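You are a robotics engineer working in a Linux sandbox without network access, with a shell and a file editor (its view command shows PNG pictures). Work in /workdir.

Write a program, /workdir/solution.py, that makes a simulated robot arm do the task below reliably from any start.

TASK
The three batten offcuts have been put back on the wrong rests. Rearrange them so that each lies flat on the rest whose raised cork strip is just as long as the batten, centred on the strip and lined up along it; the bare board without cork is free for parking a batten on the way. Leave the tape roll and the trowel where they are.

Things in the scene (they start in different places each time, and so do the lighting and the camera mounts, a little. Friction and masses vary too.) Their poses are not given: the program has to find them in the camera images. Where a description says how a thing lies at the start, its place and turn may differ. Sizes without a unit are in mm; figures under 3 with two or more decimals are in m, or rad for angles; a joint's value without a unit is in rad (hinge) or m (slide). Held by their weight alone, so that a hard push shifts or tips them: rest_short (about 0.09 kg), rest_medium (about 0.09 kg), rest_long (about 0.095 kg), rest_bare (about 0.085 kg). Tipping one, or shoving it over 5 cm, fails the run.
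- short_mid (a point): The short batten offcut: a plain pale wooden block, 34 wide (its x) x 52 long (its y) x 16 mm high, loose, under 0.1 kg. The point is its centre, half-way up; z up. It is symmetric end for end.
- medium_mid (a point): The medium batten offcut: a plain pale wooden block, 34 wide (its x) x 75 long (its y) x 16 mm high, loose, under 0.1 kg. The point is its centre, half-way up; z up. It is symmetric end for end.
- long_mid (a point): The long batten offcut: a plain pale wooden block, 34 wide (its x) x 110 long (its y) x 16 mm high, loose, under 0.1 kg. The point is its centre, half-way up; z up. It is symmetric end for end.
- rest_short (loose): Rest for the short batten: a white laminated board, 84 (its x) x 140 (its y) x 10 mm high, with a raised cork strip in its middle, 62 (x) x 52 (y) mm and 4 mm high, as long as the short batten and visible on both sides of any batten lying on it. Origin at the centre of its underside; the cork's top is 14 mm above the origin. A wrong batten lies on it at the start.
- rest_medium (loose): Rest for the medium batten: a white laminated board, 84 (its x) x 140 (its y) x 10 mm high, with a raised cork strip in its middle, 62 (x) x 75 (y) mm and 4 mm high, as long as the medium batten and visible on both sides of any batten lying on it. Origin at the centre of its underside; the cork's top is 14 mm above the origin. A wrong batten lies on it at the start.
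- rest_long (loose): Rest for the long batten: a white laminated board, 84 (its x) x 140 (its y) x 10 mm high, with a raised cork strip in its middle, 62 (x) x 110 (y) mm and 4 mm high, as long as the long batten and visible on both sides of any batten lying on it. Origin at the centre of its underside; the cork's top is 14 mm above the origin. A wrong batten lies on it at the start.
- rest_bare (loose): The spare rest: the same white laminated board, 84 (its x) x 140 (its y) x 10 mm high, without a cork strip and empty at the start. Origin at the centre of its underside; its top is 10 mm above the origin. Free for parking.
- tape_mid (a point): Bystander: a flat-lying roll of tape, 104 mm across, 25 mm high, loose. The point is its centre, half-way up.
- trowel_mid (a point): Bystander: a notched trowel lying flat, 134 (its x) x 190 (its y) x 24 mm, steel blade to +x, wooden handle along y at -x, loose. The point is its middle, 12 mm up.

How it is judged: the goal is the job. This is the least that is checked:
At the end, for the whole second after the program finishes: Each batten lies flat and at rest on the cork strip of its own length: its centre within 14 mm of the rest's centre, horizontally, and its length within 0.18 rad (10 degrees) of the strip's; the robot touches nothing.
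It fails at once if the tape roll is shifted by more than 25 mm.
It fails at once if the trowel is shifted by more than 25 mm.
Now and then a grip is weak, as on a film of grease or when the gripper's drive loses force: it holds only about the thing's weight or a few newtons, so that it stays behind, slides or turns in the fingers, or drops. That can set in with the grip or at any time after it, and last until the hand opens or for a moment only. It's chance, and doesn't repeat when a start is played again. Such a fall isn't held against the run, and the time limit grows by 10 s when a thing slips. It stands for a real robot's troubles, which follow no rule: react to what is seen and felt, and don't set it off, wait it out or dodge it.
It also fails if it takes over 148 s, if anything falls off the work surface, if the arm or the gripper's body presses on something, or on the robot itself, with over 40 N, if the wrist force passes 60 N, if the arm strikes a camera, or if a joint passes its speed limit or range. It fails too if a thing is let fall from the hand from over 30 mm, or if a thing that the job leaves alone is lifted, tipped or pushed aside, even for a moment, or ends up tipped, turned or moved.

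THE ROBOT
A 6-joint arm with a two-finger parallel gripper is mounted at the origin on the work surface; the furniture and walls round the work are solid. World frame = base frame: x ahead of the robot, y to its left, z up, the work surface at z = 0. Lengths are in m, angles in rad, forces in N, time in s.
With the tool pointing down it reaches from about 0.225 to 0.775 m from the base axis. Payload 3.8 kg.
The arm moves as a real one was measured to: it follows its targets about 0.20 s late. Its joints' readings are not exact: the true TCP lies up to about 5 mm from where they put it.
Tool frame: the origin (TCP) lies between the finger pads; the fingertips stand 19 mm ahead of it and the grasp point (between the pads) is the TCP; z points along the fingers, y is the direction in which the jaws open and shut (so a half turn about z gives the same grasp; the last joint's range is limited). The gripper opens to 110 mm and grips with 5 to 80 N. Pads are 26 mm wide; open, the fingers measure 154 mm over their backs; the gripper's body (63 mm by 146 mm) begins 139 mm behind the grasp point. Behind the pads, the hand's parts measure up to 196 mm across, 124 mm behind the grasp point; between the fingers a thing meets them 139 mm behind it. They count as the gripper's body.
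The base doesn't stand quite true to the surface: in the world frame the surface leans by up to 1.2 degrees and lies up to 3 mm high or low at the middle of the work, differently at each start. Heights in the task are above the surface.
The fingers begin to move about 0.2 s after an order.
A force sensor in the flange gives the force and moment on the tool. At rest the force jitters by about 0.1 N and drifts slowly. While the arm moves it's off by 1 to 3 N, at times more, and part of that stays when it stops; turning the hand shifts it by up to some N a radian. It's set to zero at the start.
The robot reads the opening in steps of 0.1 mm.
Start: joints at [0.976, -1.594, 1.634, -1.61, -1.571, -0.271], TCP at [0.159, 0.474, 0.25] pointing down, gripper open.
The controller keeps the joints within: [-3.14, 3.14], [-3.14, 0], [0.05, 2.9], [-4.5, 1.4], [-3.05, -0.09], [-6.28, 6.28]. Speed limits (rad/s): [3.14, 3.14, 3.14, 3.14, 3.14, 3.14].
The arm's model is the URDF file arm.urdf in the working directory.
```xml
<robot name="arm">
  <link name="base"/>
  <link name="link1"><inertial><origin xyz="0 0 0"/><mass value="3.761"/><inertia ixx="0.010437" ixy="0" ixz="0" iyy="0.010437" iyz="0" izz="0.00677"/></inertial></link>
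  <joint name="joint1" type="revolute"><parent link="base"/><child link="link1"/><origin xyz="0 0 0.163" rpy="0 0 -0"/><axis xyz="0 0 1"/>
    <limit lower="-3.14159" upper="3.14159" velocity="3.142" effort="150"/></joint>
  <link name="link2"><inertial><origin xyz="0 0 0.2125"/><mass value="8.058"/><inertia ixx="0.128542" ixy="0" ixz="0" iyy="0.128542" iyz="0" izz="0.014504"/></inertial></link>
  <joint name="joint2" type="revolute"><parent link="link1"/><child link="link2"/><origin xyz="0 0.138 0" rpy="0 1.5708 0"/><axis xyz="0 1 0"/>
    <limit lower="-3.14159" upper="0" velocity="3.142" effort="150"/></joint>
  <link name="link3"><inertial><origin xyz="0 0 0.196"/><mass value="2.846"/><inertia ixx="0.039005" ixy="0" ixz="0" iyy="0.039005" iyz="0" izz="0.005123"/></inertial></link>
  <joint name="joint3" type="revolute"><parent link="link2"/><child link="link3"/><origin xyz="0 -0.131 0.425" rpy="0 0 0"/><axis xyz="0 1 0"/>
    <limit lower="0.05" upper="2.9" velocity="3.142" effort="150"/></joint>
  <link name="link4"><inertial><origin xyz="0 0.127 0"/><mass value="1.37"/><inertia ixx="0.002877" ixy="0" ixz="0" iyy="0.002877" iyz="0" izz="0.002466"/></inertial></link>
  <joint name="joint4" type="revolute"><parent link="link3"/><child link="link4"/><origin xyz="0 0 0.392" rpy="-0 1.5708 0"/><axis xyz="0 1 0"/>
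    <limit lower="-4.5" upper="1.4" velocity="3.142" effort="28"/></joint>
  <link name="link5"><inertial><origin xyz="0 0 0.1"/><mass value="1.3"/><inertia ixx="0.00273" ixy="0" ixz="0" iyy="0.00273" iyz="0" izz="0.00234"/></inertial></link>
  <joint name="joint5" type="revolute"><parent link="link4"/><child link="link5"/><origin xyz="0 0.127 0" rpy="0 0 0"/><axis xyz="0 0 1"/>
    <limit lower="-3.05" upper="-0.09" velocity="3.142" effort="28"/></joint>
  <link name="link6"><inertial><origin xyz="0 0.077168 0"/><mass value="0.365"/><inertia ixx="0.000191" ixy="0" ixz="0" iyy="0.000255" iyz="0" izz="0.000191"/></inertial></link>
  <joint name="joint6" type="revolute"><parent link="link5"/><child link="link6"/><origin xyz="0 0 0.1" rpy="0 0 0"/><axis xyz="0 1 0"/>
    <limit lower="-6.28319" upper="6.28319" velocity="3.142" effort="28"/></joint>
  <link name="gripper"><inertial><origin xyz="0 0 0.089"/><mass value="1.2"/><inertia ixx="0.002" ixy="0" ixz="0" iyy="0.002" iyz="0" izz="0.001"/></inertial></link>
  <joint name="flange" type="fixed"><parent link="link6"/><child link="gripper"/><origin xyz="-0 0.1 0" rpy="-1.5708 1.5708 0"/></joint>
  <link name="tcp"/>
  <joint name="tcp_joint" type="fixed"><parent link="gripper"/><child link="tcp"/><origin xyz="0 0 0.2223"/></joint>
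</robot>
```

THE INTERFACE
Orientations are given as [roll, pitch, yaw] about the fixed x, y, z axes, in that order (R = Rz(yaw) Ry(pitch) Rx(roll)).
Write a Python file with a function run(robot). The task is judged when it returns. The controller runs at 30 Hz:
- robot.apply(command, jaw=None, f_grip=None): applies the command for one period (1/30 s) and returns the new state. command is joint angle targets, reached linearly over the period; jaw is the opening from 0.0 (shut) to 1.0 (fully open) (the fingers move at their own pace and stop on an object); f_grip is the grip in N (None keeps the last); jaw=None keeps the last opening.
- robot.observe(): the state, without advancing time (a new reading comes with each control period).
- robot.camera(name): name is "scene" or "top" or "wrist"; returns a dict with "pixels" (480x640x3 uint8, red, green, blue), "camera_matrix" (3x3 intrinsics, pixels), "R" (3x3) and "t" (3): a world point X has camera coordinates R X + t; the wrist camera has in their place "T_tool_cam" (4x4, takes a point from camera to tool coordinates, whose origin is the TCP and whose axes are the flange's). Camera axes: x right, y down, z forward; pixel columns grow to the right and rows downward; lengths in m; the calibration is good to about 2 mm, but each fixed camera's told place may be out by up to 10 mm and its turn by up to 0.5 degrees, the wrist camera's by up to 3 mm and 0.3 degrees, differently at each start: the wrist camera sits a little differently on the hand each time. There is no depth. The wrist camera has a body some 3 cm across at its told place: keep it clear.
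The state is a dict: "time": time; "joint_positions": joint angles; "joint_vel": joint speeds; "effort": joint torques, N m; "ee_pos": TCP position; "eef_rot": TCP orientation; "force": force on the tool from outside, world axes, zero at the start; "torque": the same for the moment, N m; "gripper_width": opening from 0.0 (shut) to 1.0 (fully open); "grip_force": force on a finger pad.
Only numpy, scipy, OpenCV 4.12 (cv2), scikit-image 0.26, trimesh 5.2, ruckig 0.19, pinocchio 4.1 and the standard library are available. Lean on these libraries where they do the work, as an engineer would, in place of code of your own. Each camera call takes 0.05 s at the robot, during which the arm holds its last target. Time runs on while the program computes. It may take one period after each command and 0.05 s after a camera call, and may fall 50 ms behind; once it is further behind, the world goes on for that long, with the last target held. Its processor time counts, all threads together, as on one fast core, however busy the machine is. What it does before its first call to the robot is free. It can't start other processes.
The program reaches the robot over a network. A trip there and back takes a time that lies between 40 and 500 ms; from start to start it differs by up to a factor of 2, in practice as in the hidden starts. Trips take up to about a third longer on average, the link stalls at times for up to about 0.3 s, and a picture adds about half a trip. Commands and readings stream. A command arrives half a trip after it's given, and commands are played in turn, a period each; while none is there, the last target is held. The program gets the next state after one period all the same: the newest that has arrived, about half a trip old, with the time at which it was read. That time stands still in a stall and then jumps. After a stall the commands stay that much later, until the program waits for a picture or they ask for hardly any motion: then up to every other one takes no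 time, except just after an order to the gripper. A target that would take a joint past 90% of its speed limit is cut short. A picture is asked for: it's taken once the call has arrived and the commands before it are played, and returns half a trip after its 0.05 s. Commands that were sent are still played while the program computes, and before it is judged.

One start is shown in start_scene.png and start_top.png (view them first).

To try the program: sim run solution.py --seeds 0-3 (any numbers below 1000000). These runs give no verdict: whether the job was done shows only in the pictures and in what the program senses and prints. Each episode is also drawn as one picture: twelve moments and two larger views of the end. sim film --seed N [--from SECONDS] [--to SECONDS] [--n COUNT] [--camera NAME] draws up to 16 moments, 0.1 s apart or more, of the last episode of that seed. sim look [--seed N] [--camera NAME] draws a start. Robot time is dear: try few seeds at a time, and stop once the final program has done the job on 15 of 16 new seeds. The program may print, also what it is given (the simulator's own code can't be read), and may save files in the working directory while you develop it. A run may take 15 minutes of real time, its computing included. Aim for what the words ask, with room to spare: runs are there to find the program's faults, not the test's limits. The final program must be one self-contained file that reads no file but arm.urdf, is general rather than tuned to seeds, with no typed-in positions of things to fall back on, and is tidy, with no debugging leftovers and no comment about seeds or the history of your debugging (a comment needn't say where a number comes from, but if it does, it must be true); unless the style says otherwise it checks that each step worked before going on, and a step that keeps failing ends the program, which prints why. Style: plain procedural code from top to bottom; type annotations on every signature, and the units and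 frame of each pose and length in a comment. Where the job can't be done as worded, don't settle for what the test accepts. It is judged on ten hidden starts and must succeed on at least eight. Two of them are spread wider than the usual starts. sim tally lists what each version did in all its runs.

View /workdir/start_scene.png

View /workdir/start_top.png

```bash
cd /workdir; ls -la; sim --help; sim run --help; sim look --help; sim film --help; nproc; python -V
```

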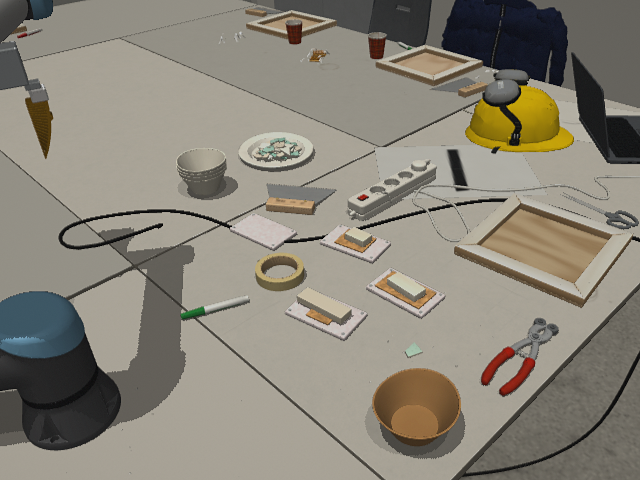

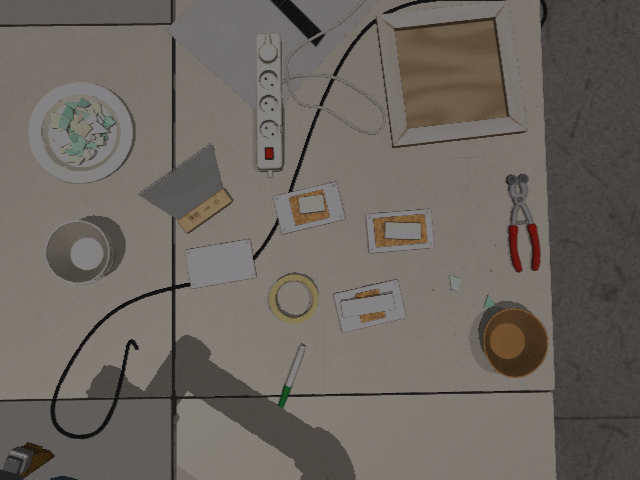

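```text
total 840
drwxr-xr-x  3 agent agent   4096 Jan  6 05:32 .
drwxr-xr-x 23 root  root    4096 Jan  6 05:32 ..
-rw-r--r--  1 agent agent   2853 Jan  1  1970 arm.urdf
drwxr-xr-x  2 agent agent   4096 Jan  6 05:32 pics
-rw-r--r--  1 agent agent 397280 Jan  1  1970 start_scene.png
-rw-r--r--  1 agent agent 446389 Jan  1  1970 start_top.png
usage: sim [-h] {run,look,film,tally} ...

positional arguments:
  {run,look,film,tally}

options:
  -h, --help            show this help message and exit
usage: sim run [-h] [--seeds SEEDS] [--film] program

positional arguments:
  program

options:
  -h, --help     show this help message and exit
  --seeds SEEDS
  --film
usage: sim look [-h] [--seed SEED] [--camera CAMERA]

options:
  -h, --help       show this help message and exit
  --seed SEED
  --camera CAMERA
usage: sim film [-h] [--seed SEED] [--from START] [--to STOP] [--n N]
                [--camera CAMERA]

options:
  -h, --help       show this help message and exit
  --seed SEED
  --from START
  --to STOP
  --n N
  --camera CAMERA
4
Python 3.13.15
```

```bash
cd /workdir; for s in 1 2 3 4 5 6; do sim look --seed $s --camera top; done; sim look --seed 1 --camera wrist; sim look --seed 1 --camera scene; ls pics; sim tally
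```

```text
picture: /workdir/pics/look_1.png
picture: /workdir/pics/look_2.png
picture: /workdir/pics/look_3.png
picture: /workdir/pics/look_4.png
picture: /workdir/pics/look_5.png
picture: /workdir/pics/look_6.png
picture: /workdir/pics/look_7.png
picture: /workdir/pics/look_8.png
look_1.png
look_2.png
look_3.png
look_4.png
look_5.png
look_6.png
look_7.png
look_8.png
no runs yet
```

```bash
cd /workdir; python -c "
import cv2,numpy as np
I=[cv2.imread(f'pics/look_{i}.png') for i in range(1,9)]
print([i.shape for i in I])
cv2.imwrite('m.png',np.vstack([np.hstack(I[0:2]),np.hstack(I[2:4]),np.hstack(I[4:6]),np.hstack(I[6:8])]))"
```

View /workdir/m.png

```text
[(480, 640, 3), (480, 640, 3), (480, 640, 3), (480, 640, 3), (480, 640, 3), (480, 640, 3), (480, 640, 3), (480, 640, 3)]
```

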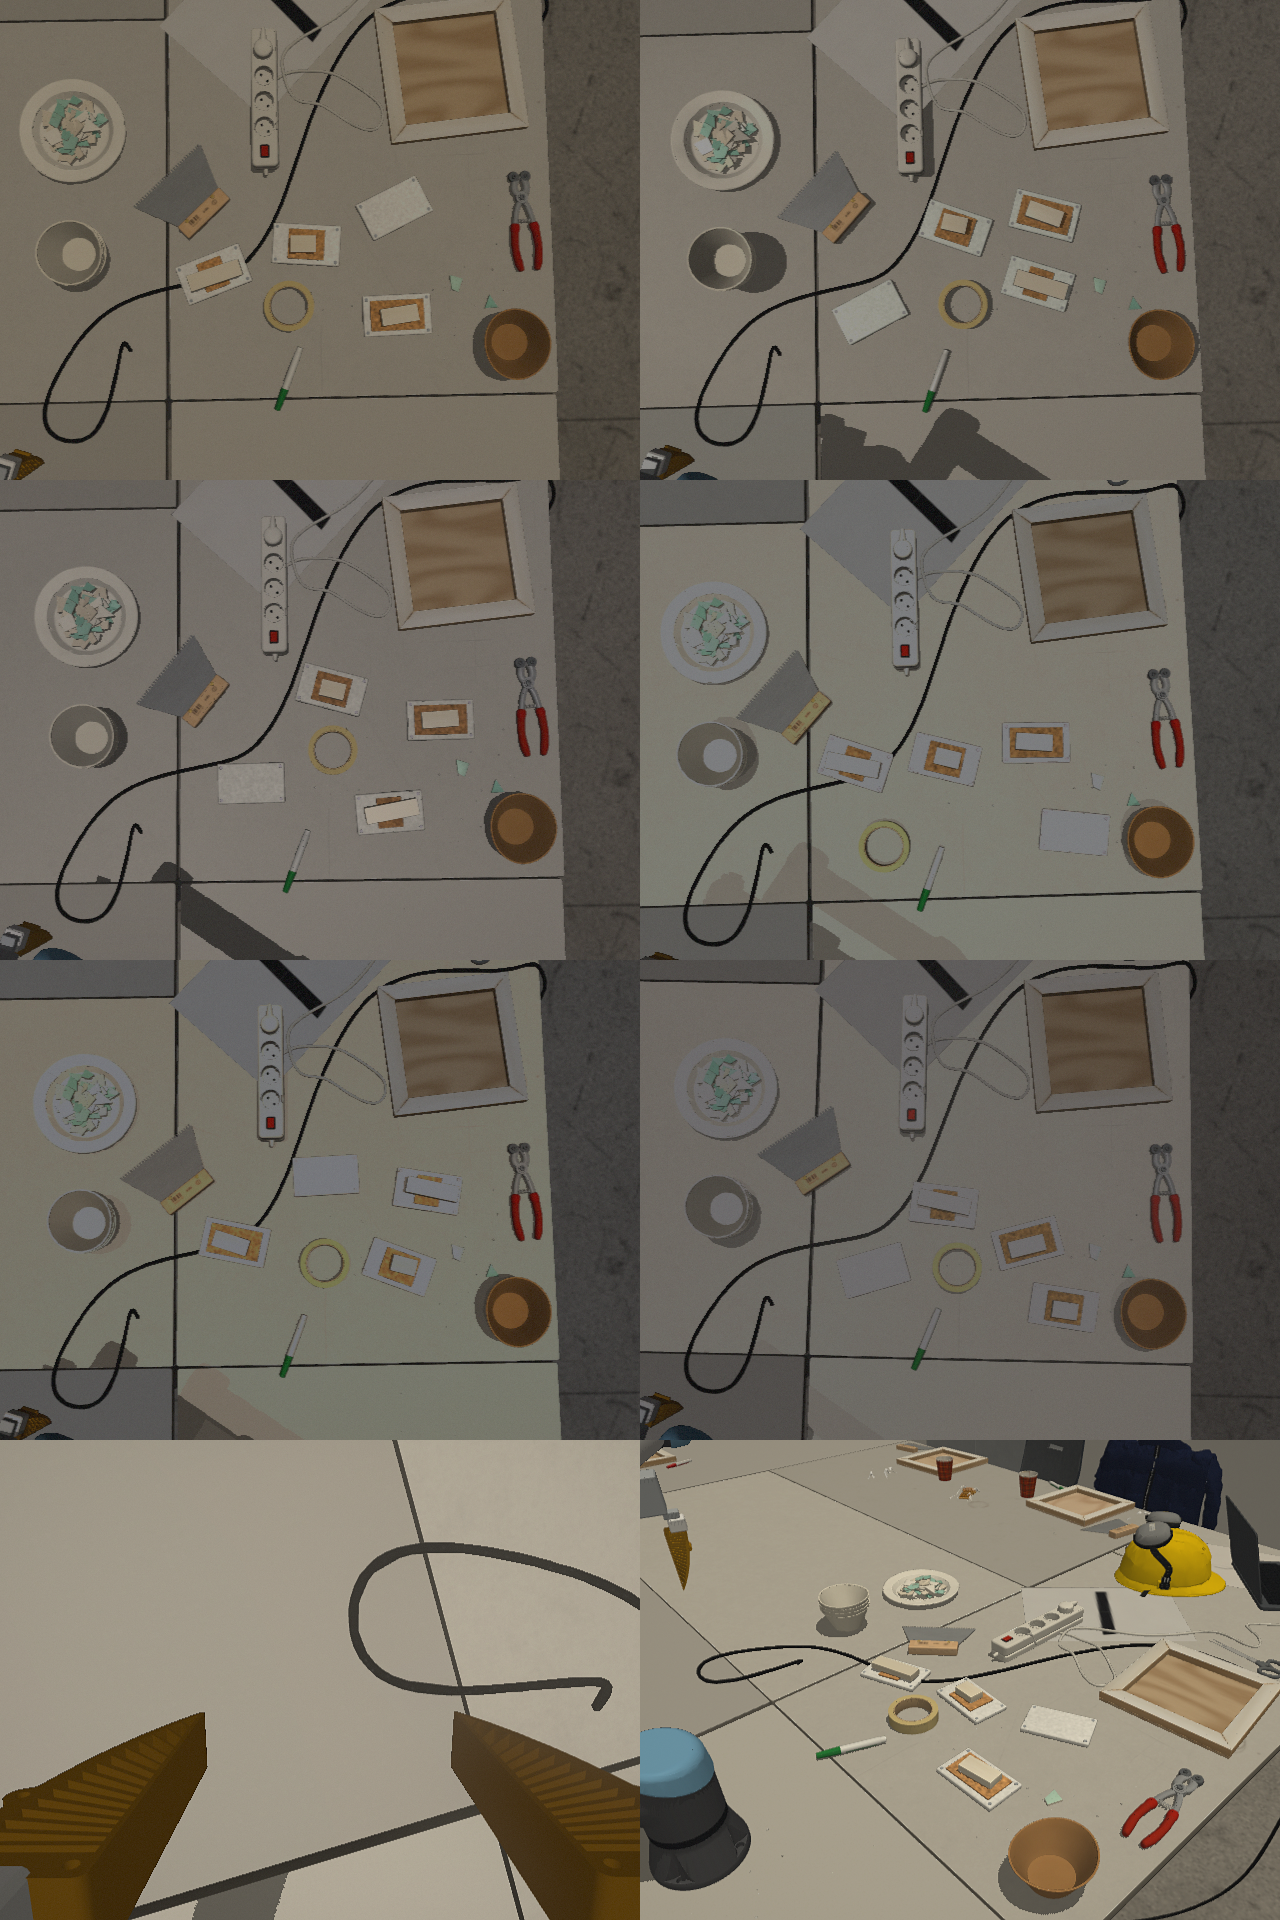

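```bash
cd /workdir; mkdir -p dev; cat > dev/probe.py <<'E'
import numpy as np, pinocchio as pin, pickle, time
M=pin.buildModelFromUrdf('arm.urdf'); D=M.createData(); F=M.getFrameId('tcp')
def fk(q):
    pin.framesForwardKinematics(M,D,q); return D.oMf[F].homogeneous.copy()
def ik(T,q):
    q=q.copy()
    for _ in range(50):
        e=pin.log6(np.linalg.inv(fk(q))@T).vector
        if np.linalg.norm(e)<1e-7:break
        q+=np.linalg.solve(pin.computeFrameJacobian(M,D,q,F),e)*min(1,.3/np.linalg.norm(e))
    return q
def run(robot):
    np.set_printoptions(precision=4,suppress=True)
    s=robot.observe(); print(s); q=np.array(s['joint_positions']); print(fk(q))
    out={n:robot.camera(n) for n in('top','scene','wrist')}
    for n,c in out.items(): print(n,{k:v for k,v in c.items() if k!='pixels'})
    c=out['top'];K,R,t=[np.array(c[k]) for k in('camera_matrix','R','t')]
    def w(u,v):
        o=-R.T@t;d=R.T@np.linalg.solve(K,[u,v,1]);return o-d*o[2]/d[2]
    views=[];log=[]
    for (u,v,z,jaw) in [(306,245,.15,1),(306,245,.08,.6),(213,273,.08,.6),(394,207,.08,.6),(397,314,.08,0)]:
        p=w(u,v);print(p)
        T=np.eye(4);T[:3,:3]=pin.rpy.rpyToMatrix(np.pi,0,np.pi/2*1);T[:3,3]=[p[0],p[1],z]
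        if not views:
            Tc=np.array(out['wrist']['T_tool_cam'])
        q1=ik(T,q);print(q1)
        n=int(30*max(1,np.abs(q1-q).max()/.8))
        for i in range(n+30):
            a=min(1,(i+1)/n);a=a**3*(10-15*a+6*a*a);qc=q+(q1-q)*a
            s=robot.apply(qc,jaw=jaw);log.append((qc,s))
        q=q1;c=robot.camera('wrist');views.append((c,robot.observe()))
    pickle.dump((out,views,log),open('dev/probe.pkl','wb'))
E
sim run dev/probe.py --seeds 1
```

```text
seed 1: ran (14.15 s)
  peaks (forces smoothed over 0.04 s; joint_speed as a share of its limit): {'wrist_N': 3.12, 'joint_speed': 0.46}
  printed:
    {'time': 0.0, 'joint_positions': array([ 0.9757, -1.5943,  1.6338, -1.6103, -1.5708, -0.2713]), 'joint_vel': array([-0.0008,  0.0007, -0.003 ,  0.0001,  0.0031,  0.0026]), 'effort': array([ -0.4781, -22.9349, -24.6222,  -2.8704,  -0.0356,   0.0078]), 'ee_pos': array([0.1591, 0.474 , 0.2501]), 'eef_rot': array([-3.1416,  0.    , -1.8946]), 'force': array([0., 0., 0.]), 'torque': array([0.0139, 0.0093, 0.0052]), 'grip_force': 0.0, 'gripper_width': 0.9996923076923077}
    [[-0.3182 -0.948  -0.      0.1591]
     [-0.948   0.3182 -0.      0.474 ]
     [ 0.      0.     -1.      0.2501]
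     [ 0.      0.      0.      1.    ]]
    top {'camera_matrix': array([[652.9059,   0.    , 314.2405],
           [  0.    , 652.9059, 250.4576],
           [  0.    ,   0.    ,   1.    ]]), 'R': array([[-0.0191, -0.9998,  0.0041],
           [-0.9986,  0.0188, -0.0492],
           [ 0.0492, -0.0051, -0.9988]]), 't': array([0.0052, 0.5629, 1.3262])}
    scene {'camera_matrix': array([[599.195 ,   0.    , 336.5765],
           [  0.    , 599.195 , 240.7043],
           [  0.    ,   0.    ,   1.    ]]), 'R': array([[ 0.7359, -0.6769, -0.0154],
           [-0.4037, -0.4203, -0.8126],
           [ 0.5436,  0.6042, -0.5826]]), 't': array([-0.4449,  0.2815,  0.967 ])}
    wrist {'camera_matrix': array([[519.6425,   0.    , 316.5135],
           [  0.    , 519.6425, 242.6891],
           [  0.    ,   0.    ,   1.    ]]), 'T_tool_cam': array([[ 0.0005,  0.9722,  0.2342, -0.0775],
           [-1.    ,  0.0006, -0.0002,  0.0081],
           [-0.0003, -0.2342,  0.9722, -0.2019],
           [ 0.    ,  0.    ,  0.    ,  1.    ]])}
    [0.5752 0.0113 0.    ]
    [-0.2154 -1.3753  1.6533 -1.8489 -1.5708  1.3554]
    [0.5752 0.0113 0.    ]
    [-0.2154 -1.3157  1.7698 -2.0249 -1.5708  1.3554]
    [0.5208 0.2048 0.    ]
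    [ 0.1328 -1.3507  1.8147 -2.0348 -1.5708  1.7036]
    [ 0.651  -0.1733  0.    ]
    [-0.4604 -1.0977  1.4602 -1.9333 -1.5708  1.1104]
    [ 0.429  -0.1739  0.    ]
    [-0.6788 -1.5758  2.0693 -2.0643 -1.5708  0.892 ]
seed 1 drawn, picture: /workdir/pics/film_1_1.png
1 run
```

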